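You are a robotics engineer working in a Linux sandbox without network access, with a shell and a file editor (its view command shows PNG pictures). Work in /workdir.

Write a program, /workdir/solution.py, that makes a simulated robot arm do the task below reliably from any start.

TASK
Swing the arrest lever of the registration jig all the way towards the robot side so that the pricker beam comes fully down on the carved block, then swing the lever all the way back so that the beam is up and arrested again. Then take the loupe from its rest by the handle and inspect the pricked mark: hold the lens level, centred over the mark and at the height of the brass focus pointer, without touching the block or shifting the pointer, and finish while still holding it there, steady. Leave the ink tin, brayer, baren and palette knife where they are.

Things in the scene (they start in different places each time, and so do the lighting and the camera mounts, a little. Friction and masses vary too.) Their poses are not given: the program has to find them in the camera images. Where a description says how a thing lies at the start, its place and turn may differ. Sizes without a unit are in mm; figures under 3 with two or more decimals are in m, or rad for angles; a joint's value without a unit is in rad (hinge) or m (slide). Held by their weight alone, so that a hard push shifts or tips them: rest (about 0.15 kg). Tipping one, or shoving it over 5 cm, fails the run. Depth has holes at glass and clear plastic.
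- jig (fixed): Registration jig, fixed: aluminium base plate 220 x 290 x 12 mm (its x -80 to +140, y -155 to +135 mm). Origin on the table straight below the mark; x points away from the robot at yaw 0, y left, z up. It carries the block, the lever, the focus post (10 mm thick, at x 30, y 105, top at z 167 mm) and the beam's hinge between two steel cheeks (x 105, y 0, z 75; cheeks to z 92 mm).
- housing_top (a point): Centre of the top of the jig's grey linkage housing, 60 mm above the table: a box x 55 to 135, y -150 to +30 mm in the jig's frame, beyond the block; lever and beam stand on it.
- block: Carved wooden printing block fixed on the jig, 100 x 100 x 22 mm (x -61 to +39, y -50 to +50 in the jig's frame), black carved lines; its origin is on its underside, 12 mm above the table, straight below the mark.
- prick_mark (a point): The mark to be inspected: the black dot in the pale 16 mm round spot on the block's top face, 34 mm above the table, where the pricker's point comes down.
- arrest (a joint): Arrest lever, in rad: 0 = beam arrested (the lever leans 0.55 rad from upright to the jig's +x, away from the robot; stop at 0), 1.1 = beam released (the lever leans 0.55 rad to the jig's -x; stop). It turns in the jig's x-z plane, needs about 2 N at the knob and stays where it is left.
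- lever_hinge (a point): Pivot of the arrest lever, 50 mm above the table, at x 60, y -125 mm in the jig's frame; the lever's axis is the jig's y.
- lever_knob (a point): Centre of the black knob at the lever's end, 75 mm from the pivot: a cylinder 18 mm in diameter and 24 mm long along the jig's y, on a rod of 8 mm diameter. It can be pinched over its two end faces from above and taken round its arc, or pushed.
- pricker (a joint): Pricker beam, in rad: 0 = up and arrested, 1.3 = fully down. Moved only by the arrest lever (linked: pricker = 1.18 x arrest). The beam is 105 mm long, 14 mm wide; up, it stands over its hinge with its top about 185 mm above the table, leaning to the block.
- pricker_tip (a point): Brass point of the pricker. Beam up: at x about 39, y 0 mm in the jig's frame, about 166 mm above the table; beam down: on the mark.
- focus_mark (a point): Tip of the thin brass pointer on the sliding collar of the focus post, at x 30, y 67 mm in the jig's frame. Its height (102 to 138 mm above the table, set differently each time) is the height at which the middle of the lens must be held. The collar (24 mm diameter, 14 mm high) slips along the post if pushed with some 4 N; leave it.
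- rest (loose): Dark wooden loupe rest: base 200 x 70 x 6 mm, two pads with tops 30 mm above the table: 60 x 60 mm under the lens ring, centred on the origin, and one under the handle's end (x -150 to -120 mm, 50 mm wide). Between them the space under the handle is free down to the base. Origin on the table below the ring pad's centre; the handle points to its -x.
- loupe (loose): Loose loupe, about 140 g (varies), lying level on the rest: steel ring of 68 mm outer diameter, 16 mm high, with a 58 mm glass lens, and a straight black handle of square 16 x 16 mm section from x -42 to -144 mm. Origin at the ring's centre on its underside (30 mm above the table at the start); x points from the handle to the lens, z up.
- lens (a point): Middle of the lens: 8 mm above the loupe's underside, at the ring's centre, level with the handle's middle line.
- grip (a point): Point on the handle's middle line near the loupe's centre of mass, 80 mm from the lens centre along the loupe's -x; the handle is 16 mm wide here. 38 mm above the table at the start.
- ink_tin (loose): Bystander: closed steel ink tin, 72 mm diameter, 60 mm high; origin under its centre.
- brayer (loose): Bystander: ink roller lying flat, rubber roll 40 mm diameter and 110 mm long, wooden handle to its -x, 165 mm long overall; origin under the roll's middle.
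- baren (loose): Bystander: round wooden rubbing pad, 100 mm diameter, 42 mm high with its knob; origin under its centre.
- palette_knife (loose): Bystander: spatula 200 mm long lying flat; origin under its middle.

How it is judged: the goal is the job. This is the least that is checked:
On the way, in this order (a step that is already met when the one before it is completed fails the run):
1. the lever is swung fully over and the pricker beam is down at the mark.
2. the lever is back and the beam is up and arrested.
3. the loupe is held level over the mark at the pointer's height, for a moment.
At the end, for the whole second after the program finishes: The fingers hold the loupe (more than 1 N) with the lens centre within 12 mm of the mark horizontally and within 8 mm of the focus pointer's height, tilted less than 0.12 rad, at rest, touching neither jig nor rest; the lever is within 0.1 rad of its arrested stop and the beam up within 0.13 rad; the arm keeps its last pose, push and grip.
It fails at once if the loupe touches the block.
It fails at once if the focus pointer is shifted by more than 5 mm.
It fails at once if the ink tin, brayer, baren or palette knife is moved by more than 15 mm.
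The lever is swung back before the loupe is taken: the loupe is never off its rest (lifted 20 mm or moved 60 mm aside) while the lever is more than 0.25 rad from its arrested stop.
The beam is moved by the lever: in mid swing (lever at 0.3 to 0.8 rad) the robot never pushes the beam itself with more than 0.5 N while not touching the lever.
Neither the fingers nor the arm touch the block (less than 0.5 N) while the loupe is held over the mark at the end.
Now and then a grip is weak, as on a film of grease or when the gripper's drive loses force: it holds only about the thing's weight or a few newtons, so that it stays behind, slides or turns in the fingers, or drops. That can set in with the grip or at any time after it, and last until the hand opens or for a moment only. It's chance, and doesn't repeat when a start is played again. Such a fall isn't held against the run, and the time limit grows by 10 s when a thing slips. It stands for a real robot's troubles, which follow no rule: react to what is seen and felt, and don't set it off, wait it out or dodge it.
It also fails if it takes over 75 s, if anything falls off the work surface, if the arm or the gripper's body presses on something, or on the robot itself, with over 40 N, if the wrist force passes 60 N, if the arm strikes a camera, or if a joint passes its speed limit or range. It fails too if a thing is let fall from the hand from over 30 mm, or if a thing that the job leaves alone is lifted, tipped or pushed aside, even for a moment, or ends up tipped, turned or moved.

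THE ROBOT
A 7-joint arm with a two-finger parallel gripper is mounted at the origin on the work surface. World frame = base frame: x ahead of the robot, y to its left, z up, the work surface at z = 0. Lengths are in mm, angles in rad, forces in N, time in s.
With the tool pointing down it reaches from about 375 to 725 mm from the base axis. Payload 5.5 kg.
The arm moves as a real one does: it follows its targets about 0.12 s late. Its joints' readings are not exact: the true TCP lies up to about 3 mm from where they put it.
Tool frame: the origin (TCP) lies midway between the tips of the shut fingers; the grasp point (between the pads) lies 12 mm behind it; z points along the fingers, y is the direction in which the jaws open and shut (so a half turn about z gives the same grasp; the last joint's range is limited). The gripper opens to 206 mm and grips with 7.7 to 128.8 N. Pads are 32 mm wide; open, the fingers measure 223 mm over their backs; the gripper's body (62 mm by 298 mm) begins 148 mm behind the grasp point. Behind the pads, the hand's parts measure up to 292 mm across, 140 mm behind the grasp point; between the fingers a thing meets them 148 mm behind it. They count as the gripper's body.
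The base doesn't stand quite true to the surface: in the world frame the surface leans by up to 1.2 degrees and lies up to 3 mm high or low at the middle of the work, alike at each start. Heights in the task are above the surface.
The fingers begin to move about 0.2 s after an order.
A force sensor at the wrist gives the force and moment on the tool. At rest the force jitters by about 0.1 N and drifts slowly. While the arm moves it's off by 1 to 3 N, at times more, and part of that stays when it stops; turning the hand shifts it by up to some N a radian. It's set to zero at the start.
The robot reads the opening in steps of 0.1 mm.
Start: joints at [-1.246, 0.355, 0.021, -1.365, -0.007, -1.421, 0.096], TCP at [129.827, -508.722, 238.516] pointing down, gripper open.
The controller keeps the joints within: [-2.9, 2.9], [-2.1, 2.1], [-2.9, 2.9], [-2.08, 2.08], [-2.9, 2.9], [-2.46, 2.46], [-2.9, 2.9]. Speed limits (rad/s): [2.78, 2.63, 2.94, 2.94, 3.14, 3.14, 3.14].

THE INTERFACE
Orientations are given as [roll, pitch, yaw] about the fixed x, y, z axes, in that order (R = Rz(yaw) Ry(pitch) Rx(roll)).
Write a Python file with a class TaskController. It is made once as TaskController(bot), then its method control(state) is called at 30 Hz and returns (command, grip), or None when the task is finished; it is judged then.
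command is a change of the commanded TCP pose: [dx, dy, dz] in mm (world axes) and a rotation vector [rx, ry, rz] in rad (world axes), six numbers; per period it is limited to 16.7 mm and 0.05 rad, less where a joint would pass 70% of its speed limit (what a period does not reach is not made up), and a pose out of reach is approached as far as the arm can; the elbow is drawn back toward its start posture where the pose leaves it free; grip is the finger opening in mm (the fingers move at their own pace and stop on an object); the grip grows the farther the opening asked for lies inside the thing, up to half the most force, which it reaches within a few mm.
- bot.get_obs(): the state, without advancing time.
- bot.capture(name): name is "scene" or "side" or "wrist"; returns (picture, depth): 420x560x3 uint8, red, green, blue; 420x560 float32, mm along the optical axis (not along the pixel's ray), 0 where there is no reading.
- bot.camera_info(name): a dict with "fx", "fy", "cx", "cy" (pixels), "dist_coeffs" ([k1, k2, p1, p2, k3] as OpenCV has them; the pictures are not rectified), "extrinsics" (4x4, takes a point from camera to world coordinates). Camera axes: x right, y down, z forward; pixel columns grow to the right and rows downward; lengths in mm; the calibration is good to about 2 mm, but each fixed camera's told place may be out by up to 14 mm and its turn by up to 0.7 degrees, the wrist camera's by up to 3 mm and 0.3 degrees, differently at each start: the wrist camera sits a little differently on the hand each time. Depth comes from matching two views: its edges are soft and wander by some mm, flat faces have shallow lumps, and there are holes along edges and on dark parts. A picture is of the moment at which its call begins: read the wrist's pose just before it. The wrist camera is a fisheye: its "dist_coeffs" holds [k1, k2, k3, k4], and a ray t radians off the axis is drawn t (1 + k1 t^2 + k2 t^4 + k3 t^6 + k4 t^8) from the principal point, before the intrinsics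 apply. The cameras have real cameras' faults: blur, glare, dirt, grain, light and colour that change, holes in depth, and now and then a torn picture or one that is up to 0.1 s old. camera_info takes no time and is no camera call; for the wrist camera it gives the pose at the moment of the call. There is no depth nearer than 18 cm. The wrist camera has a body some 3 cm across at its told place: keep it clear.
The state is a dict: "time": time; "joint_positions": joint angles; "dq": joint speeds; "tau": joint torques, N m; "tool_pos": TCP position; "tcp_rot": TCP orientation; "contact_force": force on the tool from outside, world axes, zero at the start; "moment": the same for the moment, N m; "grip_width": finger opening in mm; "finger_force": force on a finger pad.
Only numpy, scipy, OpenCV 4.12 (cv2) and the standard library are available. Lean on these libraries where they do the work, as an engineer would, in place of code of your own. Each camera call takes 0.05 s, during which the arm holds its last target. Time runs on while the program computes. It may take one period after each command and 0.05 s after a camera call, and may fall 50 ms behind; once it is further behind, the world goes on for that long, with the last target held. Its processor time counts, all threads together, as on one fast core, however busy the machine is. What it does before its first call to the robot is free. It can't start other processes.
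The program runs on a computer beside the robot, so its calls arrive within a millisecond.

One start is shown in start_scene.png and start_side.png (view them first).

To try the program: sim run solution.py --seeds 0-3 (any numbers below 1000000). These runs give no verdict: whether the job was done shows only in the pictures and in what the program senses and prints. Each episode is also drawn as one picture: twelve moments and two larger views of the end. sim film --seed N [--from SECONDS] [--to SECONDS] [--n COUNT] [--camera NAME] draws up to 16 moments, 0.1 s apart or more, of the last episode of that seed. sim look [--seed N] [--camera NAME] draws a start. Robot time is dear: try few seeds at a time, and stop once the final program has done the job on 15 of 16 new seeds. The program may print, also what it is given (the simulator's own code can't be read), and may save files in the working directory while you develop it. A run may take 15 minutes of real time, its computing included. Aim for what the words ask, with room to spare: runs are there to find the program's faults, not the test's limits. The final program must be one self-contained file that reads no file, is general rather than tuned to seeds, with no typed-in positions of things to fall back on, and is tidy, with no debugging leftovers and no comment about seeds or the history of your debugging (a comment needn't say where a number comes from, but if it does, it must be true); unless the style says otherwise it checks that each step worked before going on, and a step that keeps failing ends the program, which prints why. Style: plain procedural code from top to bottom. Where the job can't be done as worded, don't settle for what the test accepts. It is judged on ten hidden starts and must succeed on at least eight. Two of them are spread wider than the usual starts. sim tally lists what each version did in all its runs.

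View /workdir/start_scene.png

View /workdir/start_side.png

```bash
cd /workdir; ls -la; sim --help; sim run --help; sim look --help; sim film --help; nproc; python3 -c "import matplotlib; print(1)"
```

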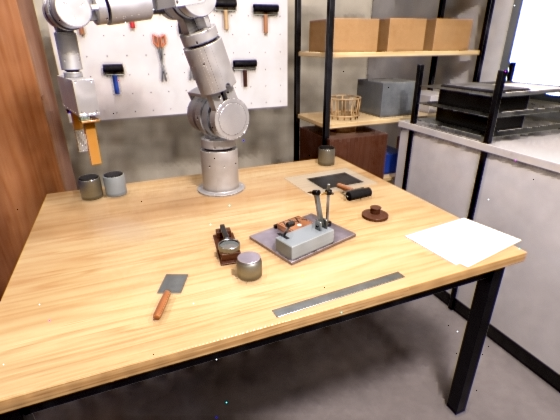

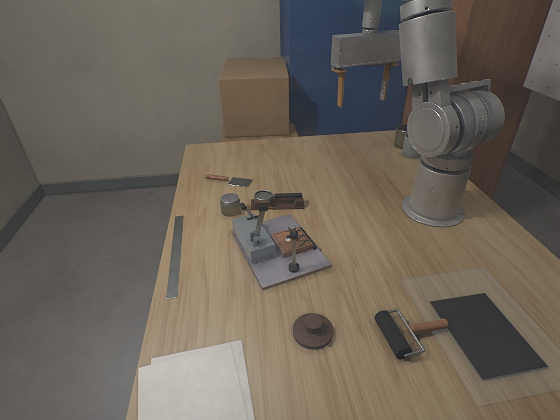

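```text
total 588
drwxr-xr-x  3 agent agent   4096 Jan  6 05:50 .
drwxr-xr-x 23 root  root    4096 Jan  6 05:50 ..
drwxr-xr-x  2 agent agent   4096 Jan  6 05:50 pics
-rw-r--r--  1 agent agent 309344 Jan  1  1970 start_scene.png
-rw-r--r--  1 agent agent 278101 Jan  1  1970 start_side.png
usage: sim [-h] {run,look,film,tally} ...

positional arguments:
  {run,look,film,tally}

options:
  -h, --help            show this help message and exit
usage: sim run [-h] [--seeds SEEDS] [--film] program

positional arguments:
  program

options:
  -h, --help     show this help message and exit
  --seeds SEEDS
  --film
usage: sim look [-h] [--seed SEED] [--camera CAMERA]

options:
  -h, --help       show this help message and exit
  --seed SEED
  --camera CAMERA
usage: sim film [-h] [--seed SEED] [--from START] [--to STOP] [--n N]
                [--camera CAMERA]

options:
  -h, --help       show this help message and exit
  --seed SEED
  --from START
  --to STOP
  --n N
  --camera CAMERA
4
Traceback (most recent call last):
  File "<string>", line 1, in <module>
    import matplotlib; print(1)
    ^^^^^^^^^^^^^^^^^
ModuleNotFoundError: No module named 'matplotlib'
```

```bash
cd /workdir; for s in 0 1 2 3; do sim look --seed $s; done; sim look --seed 0 --camera wrist; ls pics; sim tally
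```

```text
picture: /workdir/pics/look_1.png
picture: /workdir/pics/look_2.png
picture: /workdir/pics/look_3.png
picture: /workdir/pics/look_4.png
picture: /workdir/pics/look_5.png
look_1.png
look_2.png
look_3.png
look_4.png
look_5.png
no runs yet
```

```bash
cd /workdir; python3 -c "
import cv2,numpy as np
ims=[cv2.imread(f'pics/look_{i}.png') for i in range(1,6)]
print([i.shape for i in ims])
cv2.imwrite('m.png',np.vstack([np.hstack(ims[:2]),np.hstack(ims[2:4])]))
"
```

View /workdir/m.png

View /workdir/pics/look_5.png

```text
[(420, 560, 3), (420, 560, 3), (420, 560, 3), (420, 560, 3), (420, 560, 3)]
```

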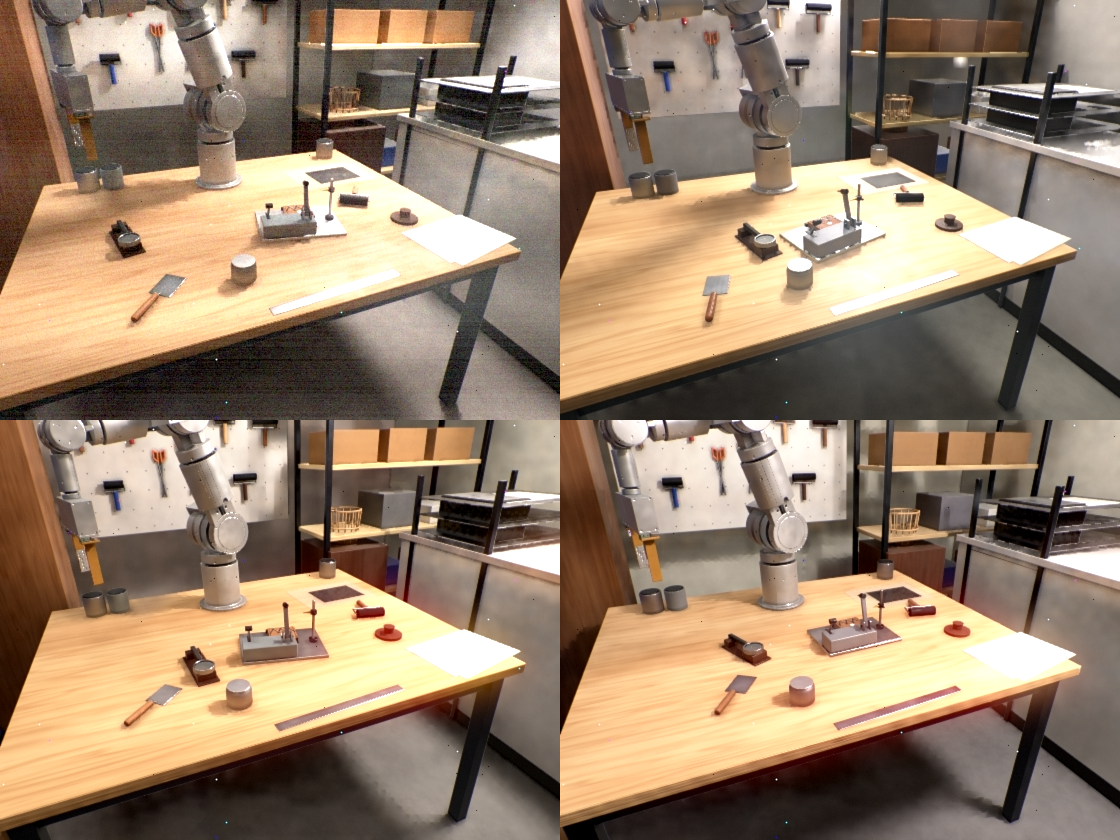

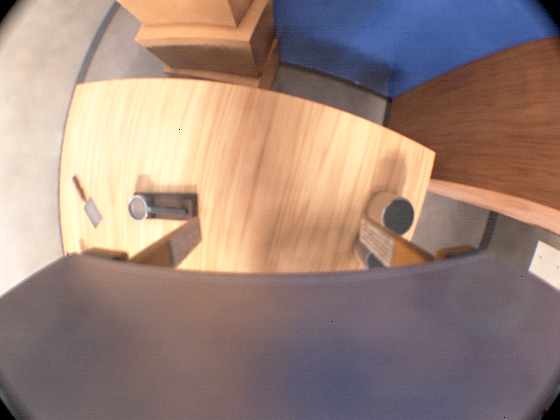

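```bash
cd /workdir; mkdir -p d; cat > probe.py <<'E'
import numpy as np, pickle, time
from scipy.spatial.transform import Rotation as Ro
np.set_printoptions(precision=3,suppress=True,linewidth=160)
class TaskController:
    def __init__(s,bot):
        s.bot=bot; s.g=s.run(); s.log=[]
    def control(s,st):
        s.st=st
        return next(s.g,None)
    def cap(s,n):
        i=s.bot.camera_info(n); st=s.bot.get_obs(); p,d=s.bot.capture(n); s.log.append((n,i,st,p,d))
    def run(s):
        print(s.st)
        for n in ['scene','side','wrist']:
            print(n,s.bot.camera_info(n)); s.cap(n)
        T=np.eye(4);T[:3,:3]=Ro.from_euler('xyz',s.st['tcp_rot']).as_matrix();T[:3,3]=s.st['tool_pos']
        print(np.linalg.inv(T)@s.bot.camera_info('wrist')['extrinsics'])
        pickle.dump(s.log,open('d/p0.pkl','wb'))
        yield [0]*6,206
E
sim run probe.py --seeds 0
```

```text
seed 0: ran (1.48 s)
  peaks (forces smoothed over 0.04 s; joint_speed as a share of its limit): {'wrist_N': 0.08, 'joint_speed': 0.0}
  printed:
    {'time': 0.0, 'joint_positions': array([-1.247,  0.355,  0.021, -1.366, -0.007, -1.422,  0.096]), 'dq': array([-0.002, -0.001, -0.002, -0.   ,  0.001,  0.002, -0.   ]), 'tau': array([  0.252, -64.792,  -3.593,  37.721,  -2.098,  -0.042,   0.055]), 'tool_pos': array([ 129.752, -508.325,  238.103]), 'tcp_rot': array([-3.142,  0.001, -1.321]), 'contact_force': array([0., 0., 0.]), 'moment': array([-0.003, -0.002, -0.005]), 'finger_force': 0.0, 'grip_width': 205.653}
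    scene {'fx': 380.6775, 'fy': 380.1525, 'cx': 277.79375, 'cy': 209.64, 'dist_coeffs': array([-0.055,  0.061, -0.   ,  0.001, -0.021]), 'extrinsics': array([[   0.384,    0.397,   -0.833, 1603.003],
           [   0.923,   -0.166,    0.346, -368.04 ],
           [  -0.001,   -0.902,   -0.431,  651.15 ],
           [   0.   ,    0.   ,    0.   ,    1.   ]])}
    side {'fx': 362.78083333333336, 'fy': 362.78083333333336, 'cx': 279.5, 'cy': 209.5, 'dist_coeffs': array([-0.,  0.,  0.,  0.,  0.]), 'extrinsics': array([[  -0.998,    0.01 ,   -0.054,  654.765],
           [   0.051,    0.543,   -0.838, 1002.447],
           [   0.021,   -0.839,   -0.543,  727.603],
           [   0.   ,    0.   ,    0.   ,    1.   ]])}
    wrist {'fx': 216.98250000000002, 'fy': 217.09449999999998, 'cx': 278.576, 'cy': 209.4195, 'dist_coeffs': array([-0.023,  0.001, -0.001, -0.   ]), 'extrinsics': array([[  -0.969,   -0.242,   -0.052,  151.645],
           [  -0.248,    0.947,    0.203, -582.77 ],
           [  -0.   ,    0.209,   -0.978,  494.239],
           [   0.   ,    0.   ,    0.   ,    1.   ]])}
    [[   0.001   -0.978   -0.208   77.304]
     [   1.       0.001    0.      -2.822]
     [   0.      -0.208    0.978 -256.208]
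     [   0.       0.       0.       1.   ]]
seed 0 drawn, picture: /workdir/pics/film_1_0.png
1 run
```

```bash
cd /workdir; cat > probe.py <<'E'
import numpy as np, pickle, time, os, glob
from scipy.spatial.transform import Rotation as Ro
np.set_printoptions(precision=2,suppress=True,linewidth=160)
def down(yaw,pitch=0): return Ro.from_euler('z',yaw)*Ro.from_euler('y',pitch)*Ro.from_euler('x',np.pi)
class TaskController:
    def __init__(s,bot):
        s.bot=bot; s.g=s.run(); s.log=[]; s.grip=206
    def control(s,st):
        s.st=st
        return next(s.g,None)
    def cap(s,n):
        i=s.bot.camera_info(n); st=s.bot.get_obs(); p,d=s.bot.capture(n); s.log.append((n,i,st,p,d))
    def move(s,p,R,v=300,w=1.0):
        p0=s.st['tool_pos']; R0=Ro.from_euler('xyz',s.st['tcp_rot'])
        dp=np.array(p)-p0; dr=(R*R0.inv()).as_rotvec()
        n=int(max(np.linalg.norm(dp)/v,np.linalg.norm(dr)/w,0.3)*30*1.5)
        u=np.diff((1-np.cos(np.linspace(0,np.pi,n+1)))/2)
        for k in u: yield np.r_[dp*k,dr*k],s.grip
        for k in range(15):
            yield np.zeros(6),s.grip
            if k in(3,6,9,14): print('  ',k,s.st['tool_pos']-p,end='')
        print('\n',s.st['time'],(R*Ro.from_euler('xyz',s.st['tcp_rot']).inv()).as_rotvec()*1000,s.st['joint_positions'],s.st['contact_force'])
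    def run(s):
        s.cap('scene');s.cap('side')
        for p,R in [((430,-100,300),down(0)),((480,50,220),down(0)),((420,-220,200),down(0)),((400,100,200),down(0,-0.4))]:
            yield from s.move(p,R)
            s.cap('wrist');s.cap('wrist')
        pickle.dump(s.log,open('d/p%d.pkl'%len(glob.glob('d/p*.pkl')),'wb'))
E
rm d/p0.pkl; sim run probe.py --seeds 0-1
cat > v.py <<'E'
import pickle,sys,cv2,numpy as np
L=pickle.load(open(sys.argv[1],'rb'))
rows=[]
for k in map(int,sys.argv[2:]):
    n,i,st,p,d=L[k]
    c=cv2.applyColorMap(np.clip((d-200)/500*255,0,255).astype(np.uint8),cv2.COLORMAP_TURBO); c[d==0]=0
    rows.append(np.hstack([p[:,:,::-1],c]))
cv2.imwrite('m.png',np.vstack(rows))
E
python3 v.py d/p0.pkl 2 4 6 8
```

View /workdir/m.png

```text
seed 0: ran (10.13 s)
  peaks (forces smoothed over 0.04 s; joint_speed as a share of its limit): {'wrist_N': 10.08, 'joint_speed': 0.73}
  printed:
       3 [0.97 1.32 0.23]   6 [-0.29 -0.54  0.16]   9 [-0.54 -1.27  0.34]   14 [-0.   -1.2   0.57]
     3.1333 [1.47 1.19 0.3 ] [-0.35  0.1   0.27 -1.52 -0.03 -1.52 -0.09] [-4.15 -1.96 -0.4 ]
       3 [-2.15  4.24 -1.2 ]   6 [-2.49  1.15 -1.13]   9 [-1.46 -1.92 -0.06]   14 [ 0.52 -2.21  0.59]
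     4.6 [2.75 1.31 1.79] [ 0.01  0.22  0.24 -1.59 -0.06 -1.33  0.26] [-4.16 -2.36  0.08]
       3 [-0.64  3.44 -0.97]   6 [-0.52  3.7  -0.99]   9 [-0.5   3.77 -0.99]   14 [-0.51  3.   -0.63]
     6.5667 [-4.12 -1.14 -2.01] [-0.36  0.28 -0.03 -1.59  0.01 -1.28 -0.39] [-4.63 -2.33 -0.32]
       3 [  1.67 -50.38  -0.37]   6 [  2.25 -49.42   0.08]   9 [  3.57 -52.87   0.75]   14 [  4.44 -56.78   1.04]
     8.7333 [ -5.34 -69.86   6.46] [ 1.29 -0.1  -0.76 -2.07 -0.3  -0.87  0.7 ] [-3.99 -2.35 -1.13]
seed 1: ran (10.13 s)
  peaks (forces smoothed over 0.04 s; joint_speed as a share of its limit): {'wrist_N': 10.08, 'joint_speed': 0.73}
  printed:
       3 [0.97 1.32 0.23]   6 [-0.3  -0.54  0.16]   9 [-0.54 -1.28  0.34]   14 [-0.01 -1.19  0.57]
     3.1333 [1.46 1.19 0.31] [-0.35  0.1   0.27 -1.52 -0.03 -1.52 -0.09] [0.58 3.58 0.31]
       3 [-2.16  4.24 -1.2 ]   6 [-2.48  1.15 -1.13]   9 [-1.47 -1.92 -0.07]   14 [ 0.53 -2.21  0.59]
     4.6 [2.75 1.33 1.78] [ 0.01  0.22  0.24 -1.59 -0.06 -1.33  0.26] [1.35 2.91 0.1 ]
       3 [-0.64  3.44 -0.97]   6 [-0.52  3.7  -0.99]   9 [-0.5   3.76 -1.  ]   14 [-0.52  3.   -0.63]
     6.5667 [-4.11 -1.15 -2.01] [-0.36  0.28 -0.03 -1.59  0.01 -1.28 -0.39] [ 0.94  3.74 -0.15]
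       3 [  1.67 -50.38  -0.37]   6 [  2.25 -49.42   0.08]   9 [  3.56 -52.87   0.74]   14 [  4.44 -56.77   1.04]
     8.7333 [ -5.36 -69.86   6.46] [ 1.29 -0.1  -0.76 -2.07 -0.3  -0.87  0.7 ] [0.28 3.02 0.55]
seed 0 drawn, picture: /workdir/pics/film_3_0.png
seed 1 drawn, picture: /workdir/pics/film_3_1.png
2 run
```

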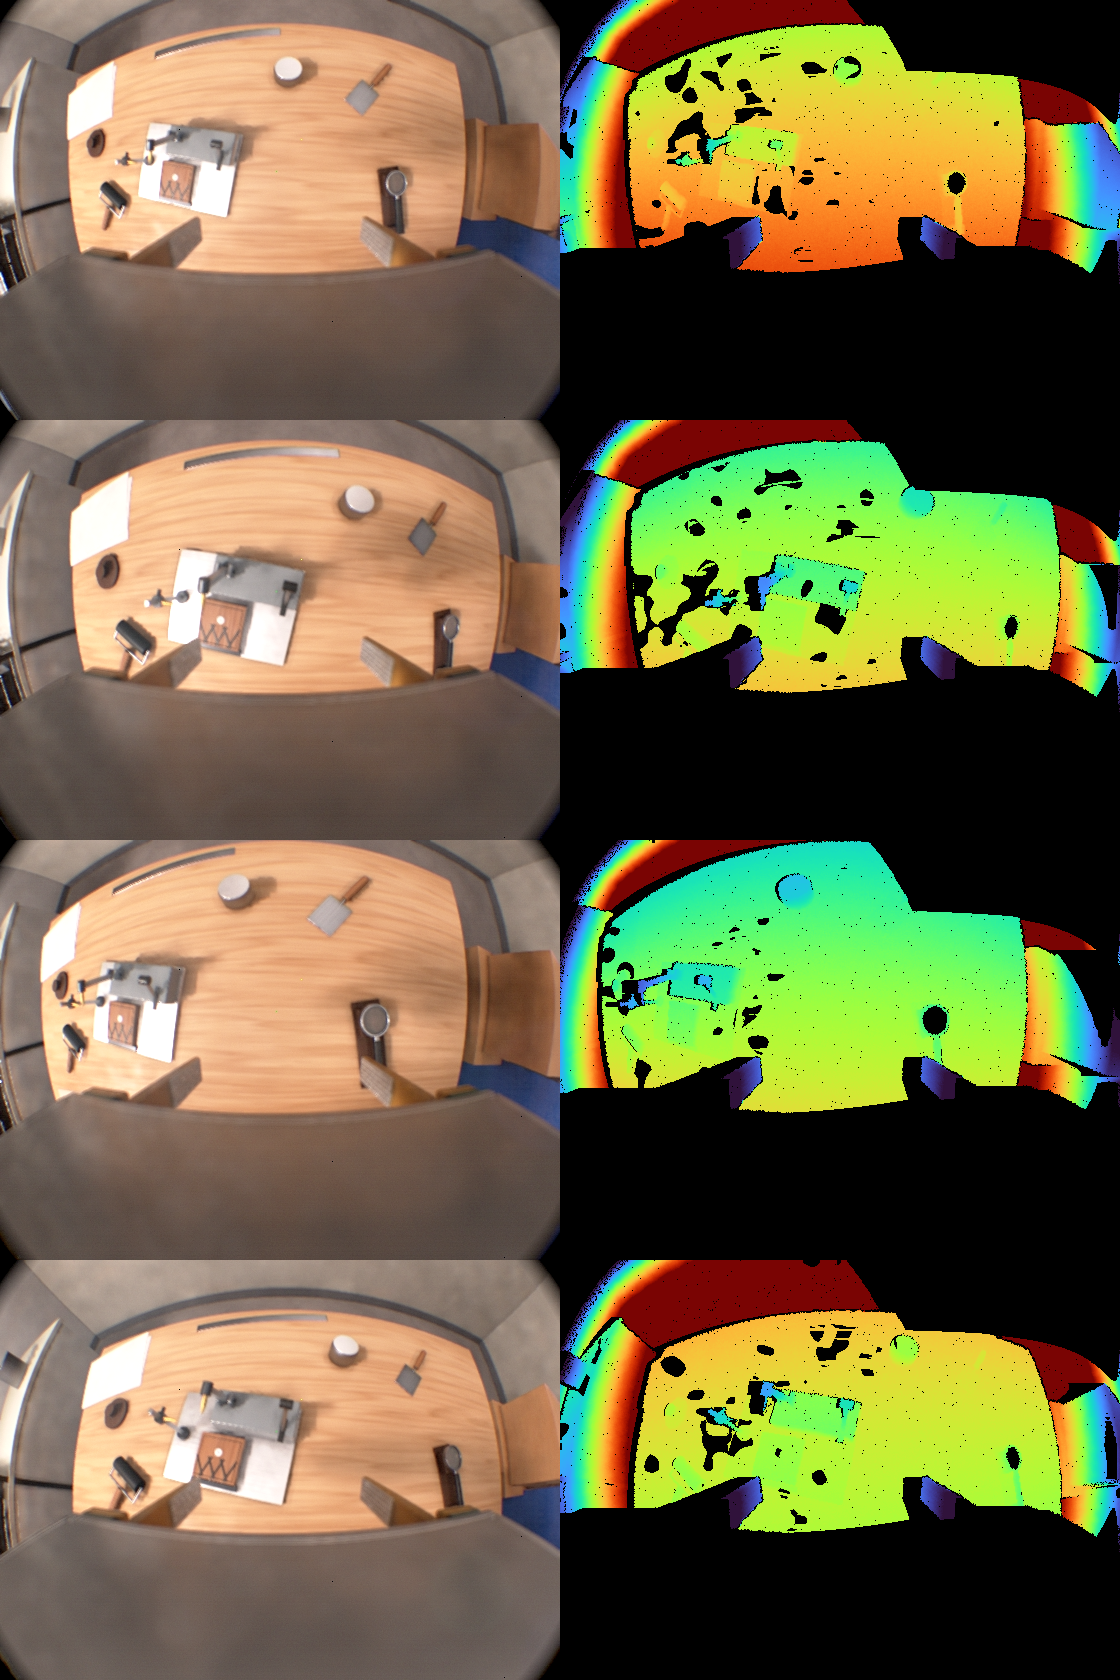

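```bash
cd /workdir; cat > lib0.py <<'E'
import numpy as np,cv2,pickle
def rays(info,fish):
    K=np.array([[info['fx'],0,info['cx']],[0,info['fy'],info['cy']],[0,0,1]])
    u,v=np.meshgrid(np.arange(560.),np.arange(420.)); px=np.stack([u,v],-1).reshape(-1,1,2)
    f=cv2.fisheye.undistortPoints if fish else cv2.undistortPoints
    xy=f(px,K,np.array(info['dist_coeffs'],float)).reshape(420,560,2)
    return np.dstack([xy,np.ones((420,560))])
def cloud(e):
    n,i,st,p,d=e; r=rays(i,n=='wrist'); T=i['extrinsics']
    ok=(d>0)&(np.abs(r[...,:2]).max(-1)<2)
    return (r*d[...,None])[ok]@T[:3,:3].T+T[:3,3],p[ok]
def plane(P):
    P=P[(P[:,0]>250)&(P[:,0]<850)&(abs(P[:,1])<500)&(abs(P[:,2])<40)]
    A=np.c_[P[:,0]-550,P[:,1],np.ones(len(P))]; c=np.array([0,0,np.median(P[:,2])])
    for t in(15,8,4,3):
        k=abs(P[:,2]-A@c)<t; c=np.linalg.lstsq(A[k],P[k,2],rcond=None)[0]
    return c,np.std((P[:,2]-A@c)[k])
E
cat > v2.py <<'E'
from lib0 import *
import sys
np.set_printoptions(precision=4,suppress=True)
out=[]
for f in ['d/p0.pkl','d/p1.pkl']:
  L=pickle.load(open(f,'rb')); col=[]
  for k in [0,1,2,4,6]:
    P,C=cloud(L[k]); c,s=plane(P); print(f,k,c,s)
    h=P[:,2]-(np.c_[P[:,0]-550,P[:,1],np.ones(len(P))]@c)
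    o=np.argsort(h);P=P[o];h=h[o]
    im=np.zeros((300,600),np.uint8); r=((850-P[:,0])/1.7).astype(int); q=((450-P[:,1])/1.7).astype(int); ok=(r>=0)&(r<300)&(q>=0)&(q<600)&(h<200)
    im[r[ok],q[ok]]=np.clip(h[ok]*2+25,1,255); im=np.where(im>0,im,cv2.dilate(im,np.ones((3,3))))
    cm=cv2.applyColorMap(im,cv2.COLORMAP_TURBO);cm[im==0]=0;col.append(cm)
  out.append(np.vstack(col))
cv2.imwrite('m.png',np.hstack(out))
E
python3 v2.py
```

View /workdir/m.png

```text
d/p0.pkl 0 [-0.008  -0.0007 16.7426] 1.5118690890174094
d/p0.pkl 1 [ -0.0081  -0.0055 -11.3085] 1.5282388046432374
d/p0.pkl 2 [-0.002  -0.01   -2.5763] 1.355640208386778
d/p0.pkl 4 [-0.0005 -0.0107 -2.295 ] 1.211764521295924
d/p0.pkl 6 [-0.0033 -0.009  -2.4824] 1.1614182899564613
d/p1.pkl 0 [ 0.0029 -0.0037 -8.527 ] 1.5195415619798331
d/p1.pkl 1 [-0.0036 -0.0124 -5.7242] 1.554874522445121
d/p1.pkl 2 [-0.0026 -0.0129 -0.6629] 1.3472603649585964
d/p1.pkl 4 [-0.0011 -0.0137 -0.2333] 1.2109827646569178
d/p1.pkl 6 [-0.0036 -0.012  -1.3574] 1.1664769993944046
```

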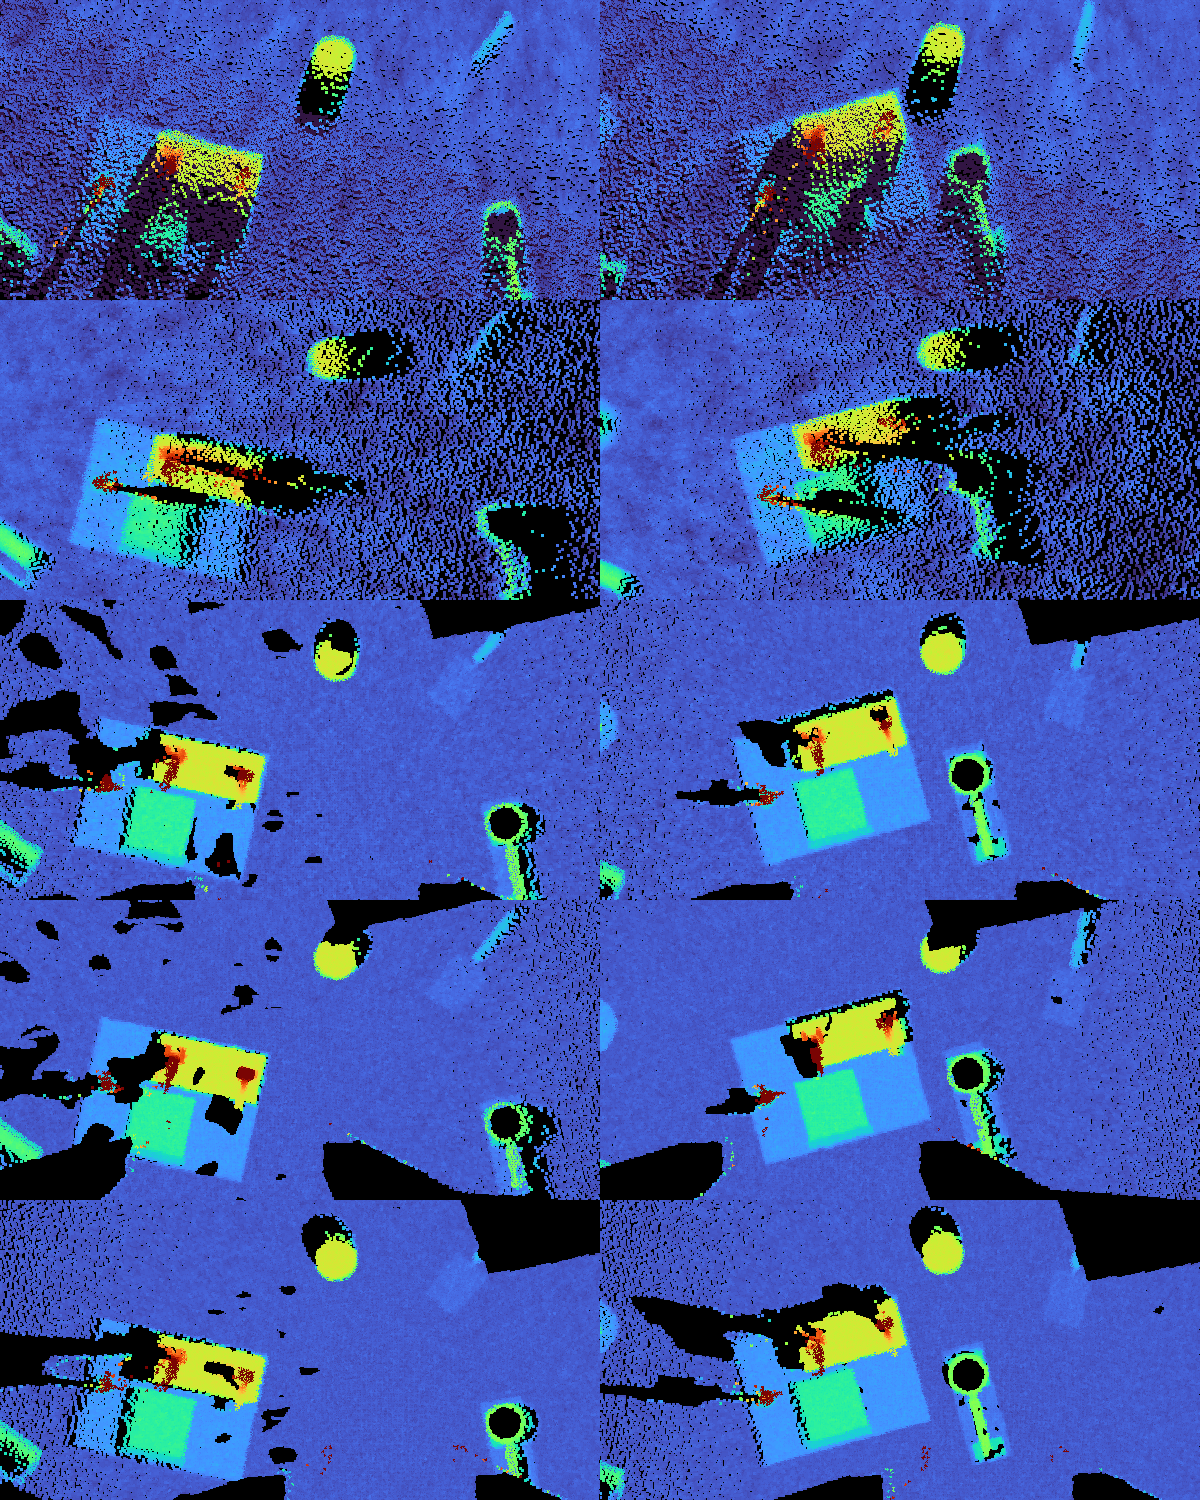

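```bash
cd /workdir; cat > v3.py <<'E'
from lib0 import *
rows=[]
for f in ['d/p0.pkl','d/p1.pkl']:
  L=pickle.load(open(f,'rb'))
  rows.append(np.hstack([cv2.resize(L[k][3][y:y+130,x:x+190,::-1],None,fx=4,fy=4,interpolation=cv2.INTER_CUBIC) for k,x,y in[(4,130,115),(8,135,110)]]))
cv2.imwrite('m.png',np.vstack(rows))
E
python3 v3.py
```

View /workdir/m.png

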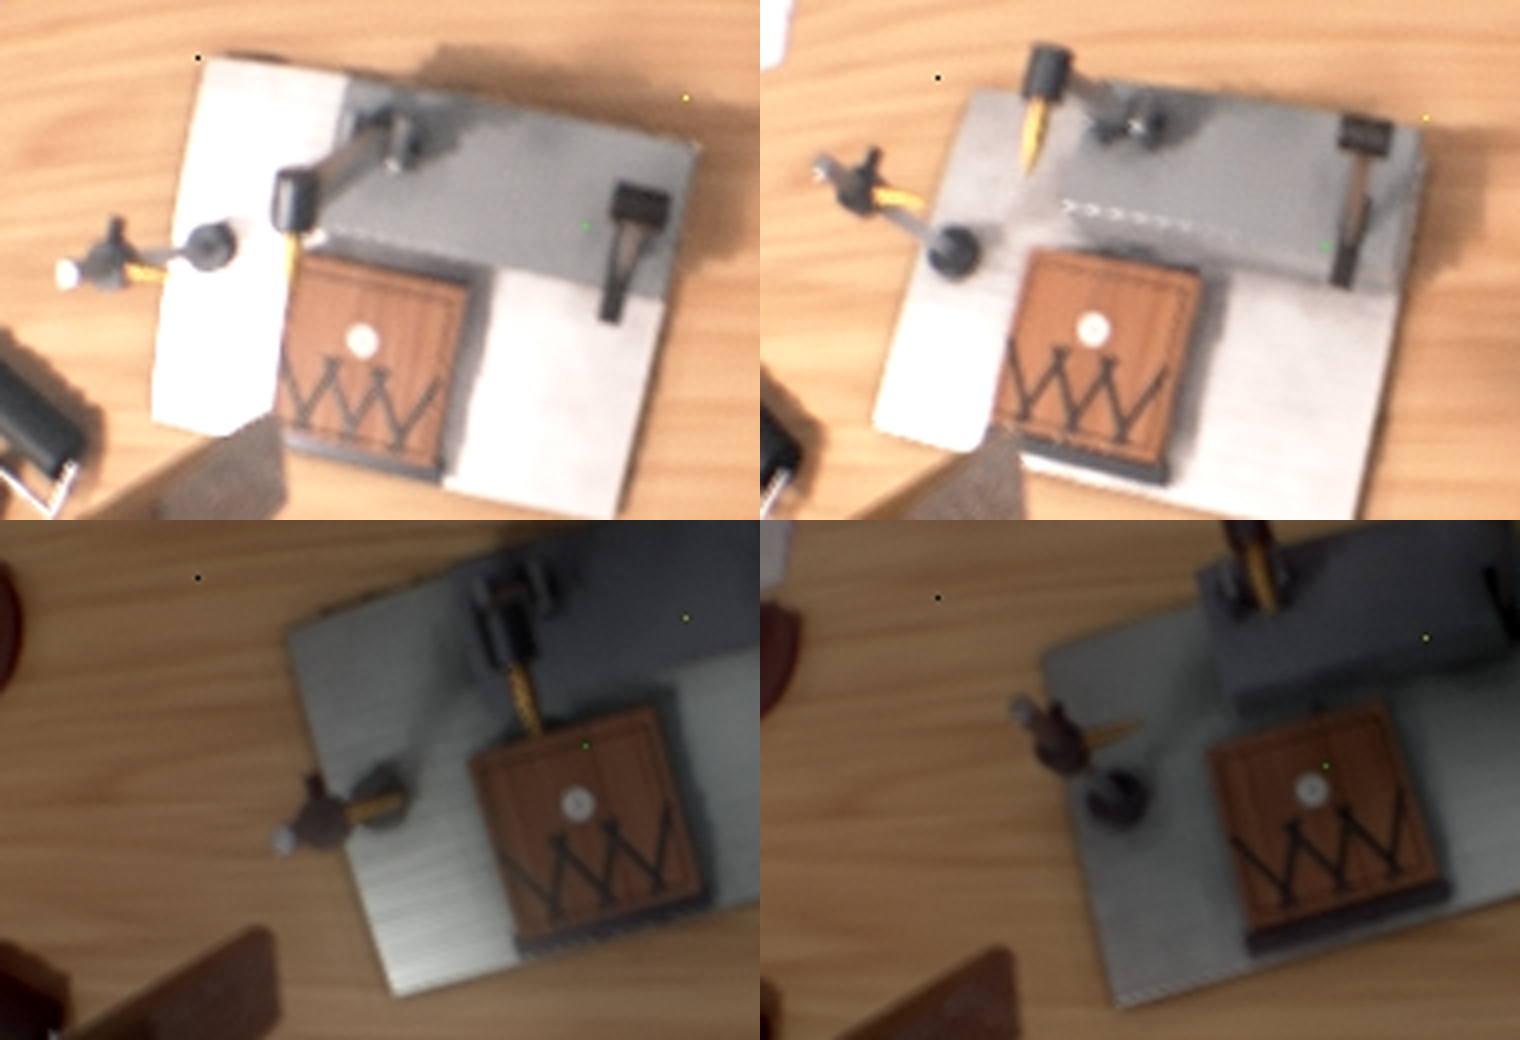

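```bash
cd /workdir; cat > part1.py <<'E'
"""Prick the block with the jig's lever, then hold the loupe over the mark.

Lengths are in mm, angles in rad, forces in N. Poses are 4x4 matrices in the world frame.
The steps of the job are generators that yield one (command, grip) per control period.
"""
from types import SimpleNamespace

import cv2
import numpy as np
from scipy.optimize import least_squares
from scipy.spatial.transform import Rotation

cv2.setNumThreads(1)

# Jig, in its own frame. Boxes are (lower corner, upper corner).
PLATE = ((-80, -155, -20), (140, 135, 12))
BLOCK = ((-61, -50, -20), (39, 50, 34))
HOUSING = ((55, -150, -20), (135, 30, 60))
LEVER_PIVOT = np.array([60.0, -125.0, 50.0])
LEVER_LENGTH = 75.0
LEVER_LEAN = 0.55
KNOB_RADIUS = 9.0
BEAM_HINGE = np.array([105.0, 0.0, 75.0])
BEAM_TRAVEL = 1.3
POST_X, POST_Y = 30.0, 105.0

# Loupe, in a frame at the middle of the lens with x from the handle to the lens.
HANDLE = ((-144, -8, -8), (-34, 8, 8))
RING_RADIUS = 31.5
GRIP_X = -80.0

# Height maps.
CELL = 3.0
MAP_CORNER = np.array([100.0, -720.0])
MAP_SHAPE = (270, 420)


class StepFailed(Exception):
    """A step of the job could not be done."""


# ---------------------------------------------------------------- geometry

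def pose(xyz=(0, 0, 0), rpy=(0, 0, 0)):
    matrix = np.eye(4)
    matrix[:3, :3] = Rotation.from_euler("xyz", rpy).as_matrix()
    matrix[:3, 3] = xyz
    return matrix


def to_world(frame, points):
    return np.asarray(points) @ frame[:3, :3].T + frame[:3, 3]


def to_local(frame, points):
    return (np.asarray(points) - frame[:3, 3]) @ frame[:3, :3]


def heading(frame):
    return np.arctan2(frame[1, 0], frame[0, 0])


def hand_down(frame, xyz, yaw=0.0):
    """Tool pose at xyz of the frame, with the fingers pointing down the frame's z."""
    return frame @ pose(xyz, (np.pi, 0, yaw))


def box_distance(points, box):
    low, high = np.array(box, float)
    excess = np.abs(points - (low + high) / 2) - (high - low) / 2
    return np.linalg.norm(np.maximum(excess, 0), axis=-1) + np.minimum(excess.max(-1), 0)


def jig_distance(points):
    """Signed distance from the table and the jig's three boxes."""
    return np.min([points[..., 2]] + [box_distance(points, b) for b in (PLATE, BLOCK, HOUSING)], axis=0)


def ring_distance(points):
    radial = np.hypot(points[..., 0], points[..., 1]) - RING_RADIUS
    section = np.stack([radial, points[..., 2]], -1)
    return box_distance(section, ((-2.5, -8), (2.5, 8)))


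def loupe_distance(points):
    return np.minimum(ring_distance(points), box_distance(points, HANDLE))


def thin_out(points, count):
    return points[::len(points) // count + 1]


def fit_pose(frame, points, distance, free, softness):
    """Adjust the free ones of (x, y, z, roll, pitch, yaw) until the points lie on the model."""
    local = to_local(frame, points)

    def change(values):
        six = np.zeros(6)
        six[free] = values
        return pose(six[:3], six[3:] / 100)

    fit = least_squares(lambda values: distance(to_local(change(values), local)), np.zeros(len(free)),
                        loss="cauchy", f_scale=softness, max_nfev=25, xtol=1e-3, ftol=1e-4)
    return frame @ change(fit.x)


# ---------------------------------------------------------------- seeing

def camera_matrix(info):
    return np.array([[info["fx"], 0, info["cx"]], [0, info["fy"], info["cy"]], [0, 0, 1]])


def pixel_rays(info):
    """Ray of each pixel of the wrist camera, scaled to unit depth."""
    pixels = np.dstack(np.meshgrid(np.arange(560.0), np.arange(420.0))).reshape(-1, 1, 2)
    flat = cv2.fisheye.undistortPoints(pixels, camera_matrix(info), np.array(info["dist_coeffs"], float))
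    return np.dstack([flat.reshape(420, 560, 2), np.ones((420, 560))])


def sample_image(view, image, points):
    """Values of an image of the view at world points given as a (rows, columns, 3) array."""
    local = to_local(view.info["extrinsics"], points)
    flat = (local[..., :2] / local[..., 2:]).reshape(-1, 1, 2)
    pixels = cv2.fisheye.distortPoints(flat, camera_matrix(view.info), np.array(view.info["dist_coeffs"], float))
    pixels = pixels.reshape(points.shape[:2] + (2,)).astype(np.float32)
    return cv2.remap(image, pixels, None, cv2.INTER_LINEAR)


def make_view(rays, info, state, picture, depth):
    hand = pose(state["tool_pos"], state["tcp_rot"])
    valid = (depth > 0) & (depth < 900) & (np.abs(rays[..., :2]).max(-1) < 1.5)
    points = to_world(info["extrinsics"], rays[valid] * depth[valid, None])
    x, y, z = to_local(hand, points).T
    finger = (z < 4) & (np.abs(x) < 24) & (np.abs(y) > state["grip_width"] / 2 - 2)
    return SimpleNamespace(info=info, hand=hand, picture=picture, points=points[~finger & (z > -60)])


def fit_table(points):
    """Frame on the work surface, below or above the world's origin."""
    points = thin_out(points[(np.abs(points[:, 2]) < 30) & (points[:, 0] > 200)], 8000)
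    if len(points) < 500:
        raise StepFailed("the work surface is not seen")
    design = np.c_[points[:, :2], np.ones(len(points))]
    plane = np.array([0, 0, np.median(points[:, 2])])
    for band in (12, 6, 3, 3):
        near = np.abs(points[:, 2] - design @ plane) < band
        plane = np.linalg.lstsq(design[near], points[near, 2], rcond=None)[0]
    return pose((0, 0, plane[2]), (plane[1], -plane[0], 0))


def height_map(table, points):
    """Mean height over the table per cell, NaN where nothing was seen."""
    local = to_local(table, points)
    cells = np.round((local[:, :2] - MAP_CORNER) / CELL).astype(int)
    inside = np.all((cells >= 0) & (cells < MAP_SHAPE), axis=1) & (np.abs(local[:, 2] - 60) < 75)
    index = np.ravel_multi_index(cells[inside].T, MAP_SHAPE)
    total, count = (np.bincount(index, weights, np.prod(MAP_SHAPE)).reshape(MAP_SHAPE).astype(np.float32)
                    for weights in (local[inside, 2], None))
    empty = count == 0
    total[empty] = cv2.blur(total, (3, 3))[empty]
    count[empty] = cv2.blur(count, (3, 3))[empty]
    return np.where(count > 0.2, total / np.maximum(count, 0.2), np.nan)


def match_layers(layers, templates, radius, yaws):
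    """Best place (x, y) and yaw of a pattern; templates(points) gives one weight array per layer."""
    axis = np.arange(-radius, radius + 1, CELL)
    grid = np.dstack(np.meshgrid(axis, axis, [0.0], indexing="ij"))
    layers = [layer.astype(np.float32) for layer in layers]
    best = (-np.inf,)
    for yaw in yaws:
        weights = templates(to_local(pose(rpy=(0, 0, yaw)), grid))
        score = sum(cv2.filter2D(layer, -1, weight.astype(np.float32), borderType=cv2.BORDER_CONSTANT)
                    for layer, weight in zip(layers, weights))
        cell = np.unravel_index(score.argmax(), score.shape)
        best = max(best, (score[cell], *(MAP_CORNER + CELL * np.array(cell)), yaw))
    return best[1:]


def over_box(points, box):
    return np.all((points[..., :2] > box[0][:2]) & (points[..., :2] < box[1][:2]), axis=-1)


def jig_templates(points):
    plate, block, housing = (over_box(points, box) for box in (PLATE, BLOCK, HOUSING))
    return plate & ~block & ~housing, 2 * block, 2 * housing


def search_jig(table, points):
    heights = height_map(table, points)
    layers = [np.abs(heights - box[1][2]) < 5 for box in (PLATE, BLOCK, HOUSING)]
    x, y, yaw = match_layers(layers, jig_templates, 210, np.arange(-1.6, 1.61, 0.1))
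    return refine_jig(table @ pose((x, y, 0), (0, 0, yaw)), points)


def refine_jig(jig, points):
    """Fit the jig's boxes to the points; None if their tops are not really there."""
    for softness in (5.0, 2.0):
        local = to_local(jig, points)
        near = (box_distance(local, PLATE) < 60) & (local[:, 2] < 66)
        near &= over_box(local, ((-100, -175), (160, 155)))
        if near.sum() < 1000:
            return None
        jig = fit_pose(jig, thin_out(points[near], 6000), jig_distance, [0, 1, 2, 5], softness)
    local = to_local(jig, points)
    for box in (BLOCK, HOUSING):
        heights = local[over_box(local, box), 2]
        if len(heights) < 100 or np.mean(np.abs(heights - box[1][2]) < 5) < 0.5:
            return None
    return jig


def loupe_templates(points):
    distance = loupe_distance(points)
    lens = np.hypot(points[..., 0], points[..., 1]) < 24
    return (distance < 2) - 0.5 * ((distance > 7) & (distance < 16)), 0.3 * lens


def search_loupe(table, jig, points):
    """Find the loupe wherever it lies: a narrow ridge shaped like it, with no depth in the lens."""
    heights = height_map(table, points)
    unseen = np.isnan(heights)
    filled = np.nan_to_num(heights)
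    ridge = cv2.morphologyEx(filled, cv2.MORPH_TOPHAT, cv2.getStructuringElement(cv2.MORPH_ELLIPSE, (11, 11))) > 8
    near_seen = cv2.dilate(ridge.astype(np.uint8), np.ones((19, 19), np.uint8)) > 0
    x, y, yaw = match_layers([ridge, unseen & near_seen], loupe_templates, 162, np.arange(-np.pi, np.pi, 0.1))
    loupe = table @ pose((x, y, 0), (0, 0, yaw))
    local = to_local(loupe, points)
    on_top = local[(loupe_distance(local * (1, 1, 0)) < 1) & (local[:, 2] > 8) & (local[:, 2] < 130)]
    if len(on_top) < 50:
        return None
    ends = [on_top[on_top[:, 0] < -90], on_top[on_top[:, 0] > -60]]
    if min(map(len, ends)) < 10:
        return None
    (x0, z0), (x1, z1) = ((np.median(end[:, 0]), np.percentile(end[:, 2], 70)) for end in ends)
    slope = (z1 - z0) / (x1 - x0)
    return refine_loupe(loupe @ pose((0, 0, z1 - slope * x1 - 8), (0, -np.arctan(slope), 0)), points)


def refine_loupe(loupe, points, free=(0, 1, 2, 3, 4, 5)):
    for reach, softness in ((12, 3.0), (6, 1.5)):
        local = to_local(loupe, points)
        near = (loupe_distance(local) < reach) & (local[:, 2] > -2)
        if near.sum() < 100:
            return None
        loupe = fit_pose(loupe, thin_out(points[near], 2500), loupe_distance, list(free), softness)
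    return loupe
E
cat > t1.py <<'E'
from part1 import *
import pickle,time
np.set_printoptions(precision=2,suppress=True)
def s(T): return None if T is None else (T[:3,3],Rotation.from_matrix(T[:3,:3]).as_euler('xyz')*100)
for f in ['d/p0.pkl','d/p1.pkl']:
  L=pickle.load(open(f,'rb')); R=pixel_rays(L[2][1])
  for k in [2,3,4,6,8]:
    t=time.process_time()
    v=make_view(R,*L[k][1:]); T=fit_table(v.points); t1=time.process_time()
    J=search_jig(T,v.points); t2=time.process_time()
    Lp=search_loupe(T,J,v.points); t3=time.process_time()
    print(k,s(J),s(Lp),np.diff([t,t1,t2,t3]))
E
OMP_NUM_THREADS=1 python3 t1.py
```

```text
2 (array([482.07, 174.91,  -4.12]), array([ -0.98,  -0.05, -22.09])) (array([ 470.05, -410.29,   39.18]), array([ 2.5 ,  0.2 , 19.77])) [0.03 1.05 1.13]
3 (array([482.67, 174.93,  -4.03]), array([ -0.99,  -0.03, -22.07])) (array([ 471.76, -411.22,   38.54]), array([ 0.79,  1.17, 18.93])) [0.03 1.15 1.22]
4 (array([483.37, 174.63,  -4.06]), array([ -1.  ,  -0.21, -22.3 ])) (array([ 472.18, -411.16,   38.68]), array([ 2.03,  0.94, 20.21])) [0.03 1.24 1.37]
6 (array([482.56, 175.63,  -3.72]), array([ -0.94,   0.13, -22.23])) None [0.03 1.05 1.16]
8 (array([485.69, 175.01,  -4.34]), array([ -1.05,  -0.45, -21.46])) (array([ 474.17, -410.05,   38.48]), array([ 5.07,  0.67, 20.25])) [0.03 1.02 1.33]
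2 (array([511.31,  58.29,  -1.38]), array([-1.16,  0.56, 27.14])) (array([ 553.18, -176.69,   38.98]), array([-1.31,  0.38, 25.31])) [0.03 1.19 1.23]
3 (array([511.45,  58.25,  -1.37]), array([-1.17,  0.56, 27.03])) (array([ 553.29, -177.71,   38.71]), array([-0.35,  0.64, 24.36])) [0.04 1.04 1.17]
4 (array([512.72,  57.5 ,  -1.1 ]), array([-1.27,  0.41, 27.  ])) (array([ 554.08, -176.29,   39.04]), array([ 0.62,  0.93, 25.3 ])) [0.02 0.98 1.19]
6 (array([511.2 ,  58.96,  -2.01]), array([-1.06,  0.67, 27.17])) (array([ 553.18, -175.43,   38.32]), array([-0.43,  0.65, 25.33])) [0.03 1.   1.28]
8 (array([514.74,  57.61,  -1.1 ]), array([-1.46,  0.14, 26.73])) (array([ 555.6 , -176.98,   39.66]), array([ 1.07,  0.23, 25.47])) [0.02 1.15 1.33]
```

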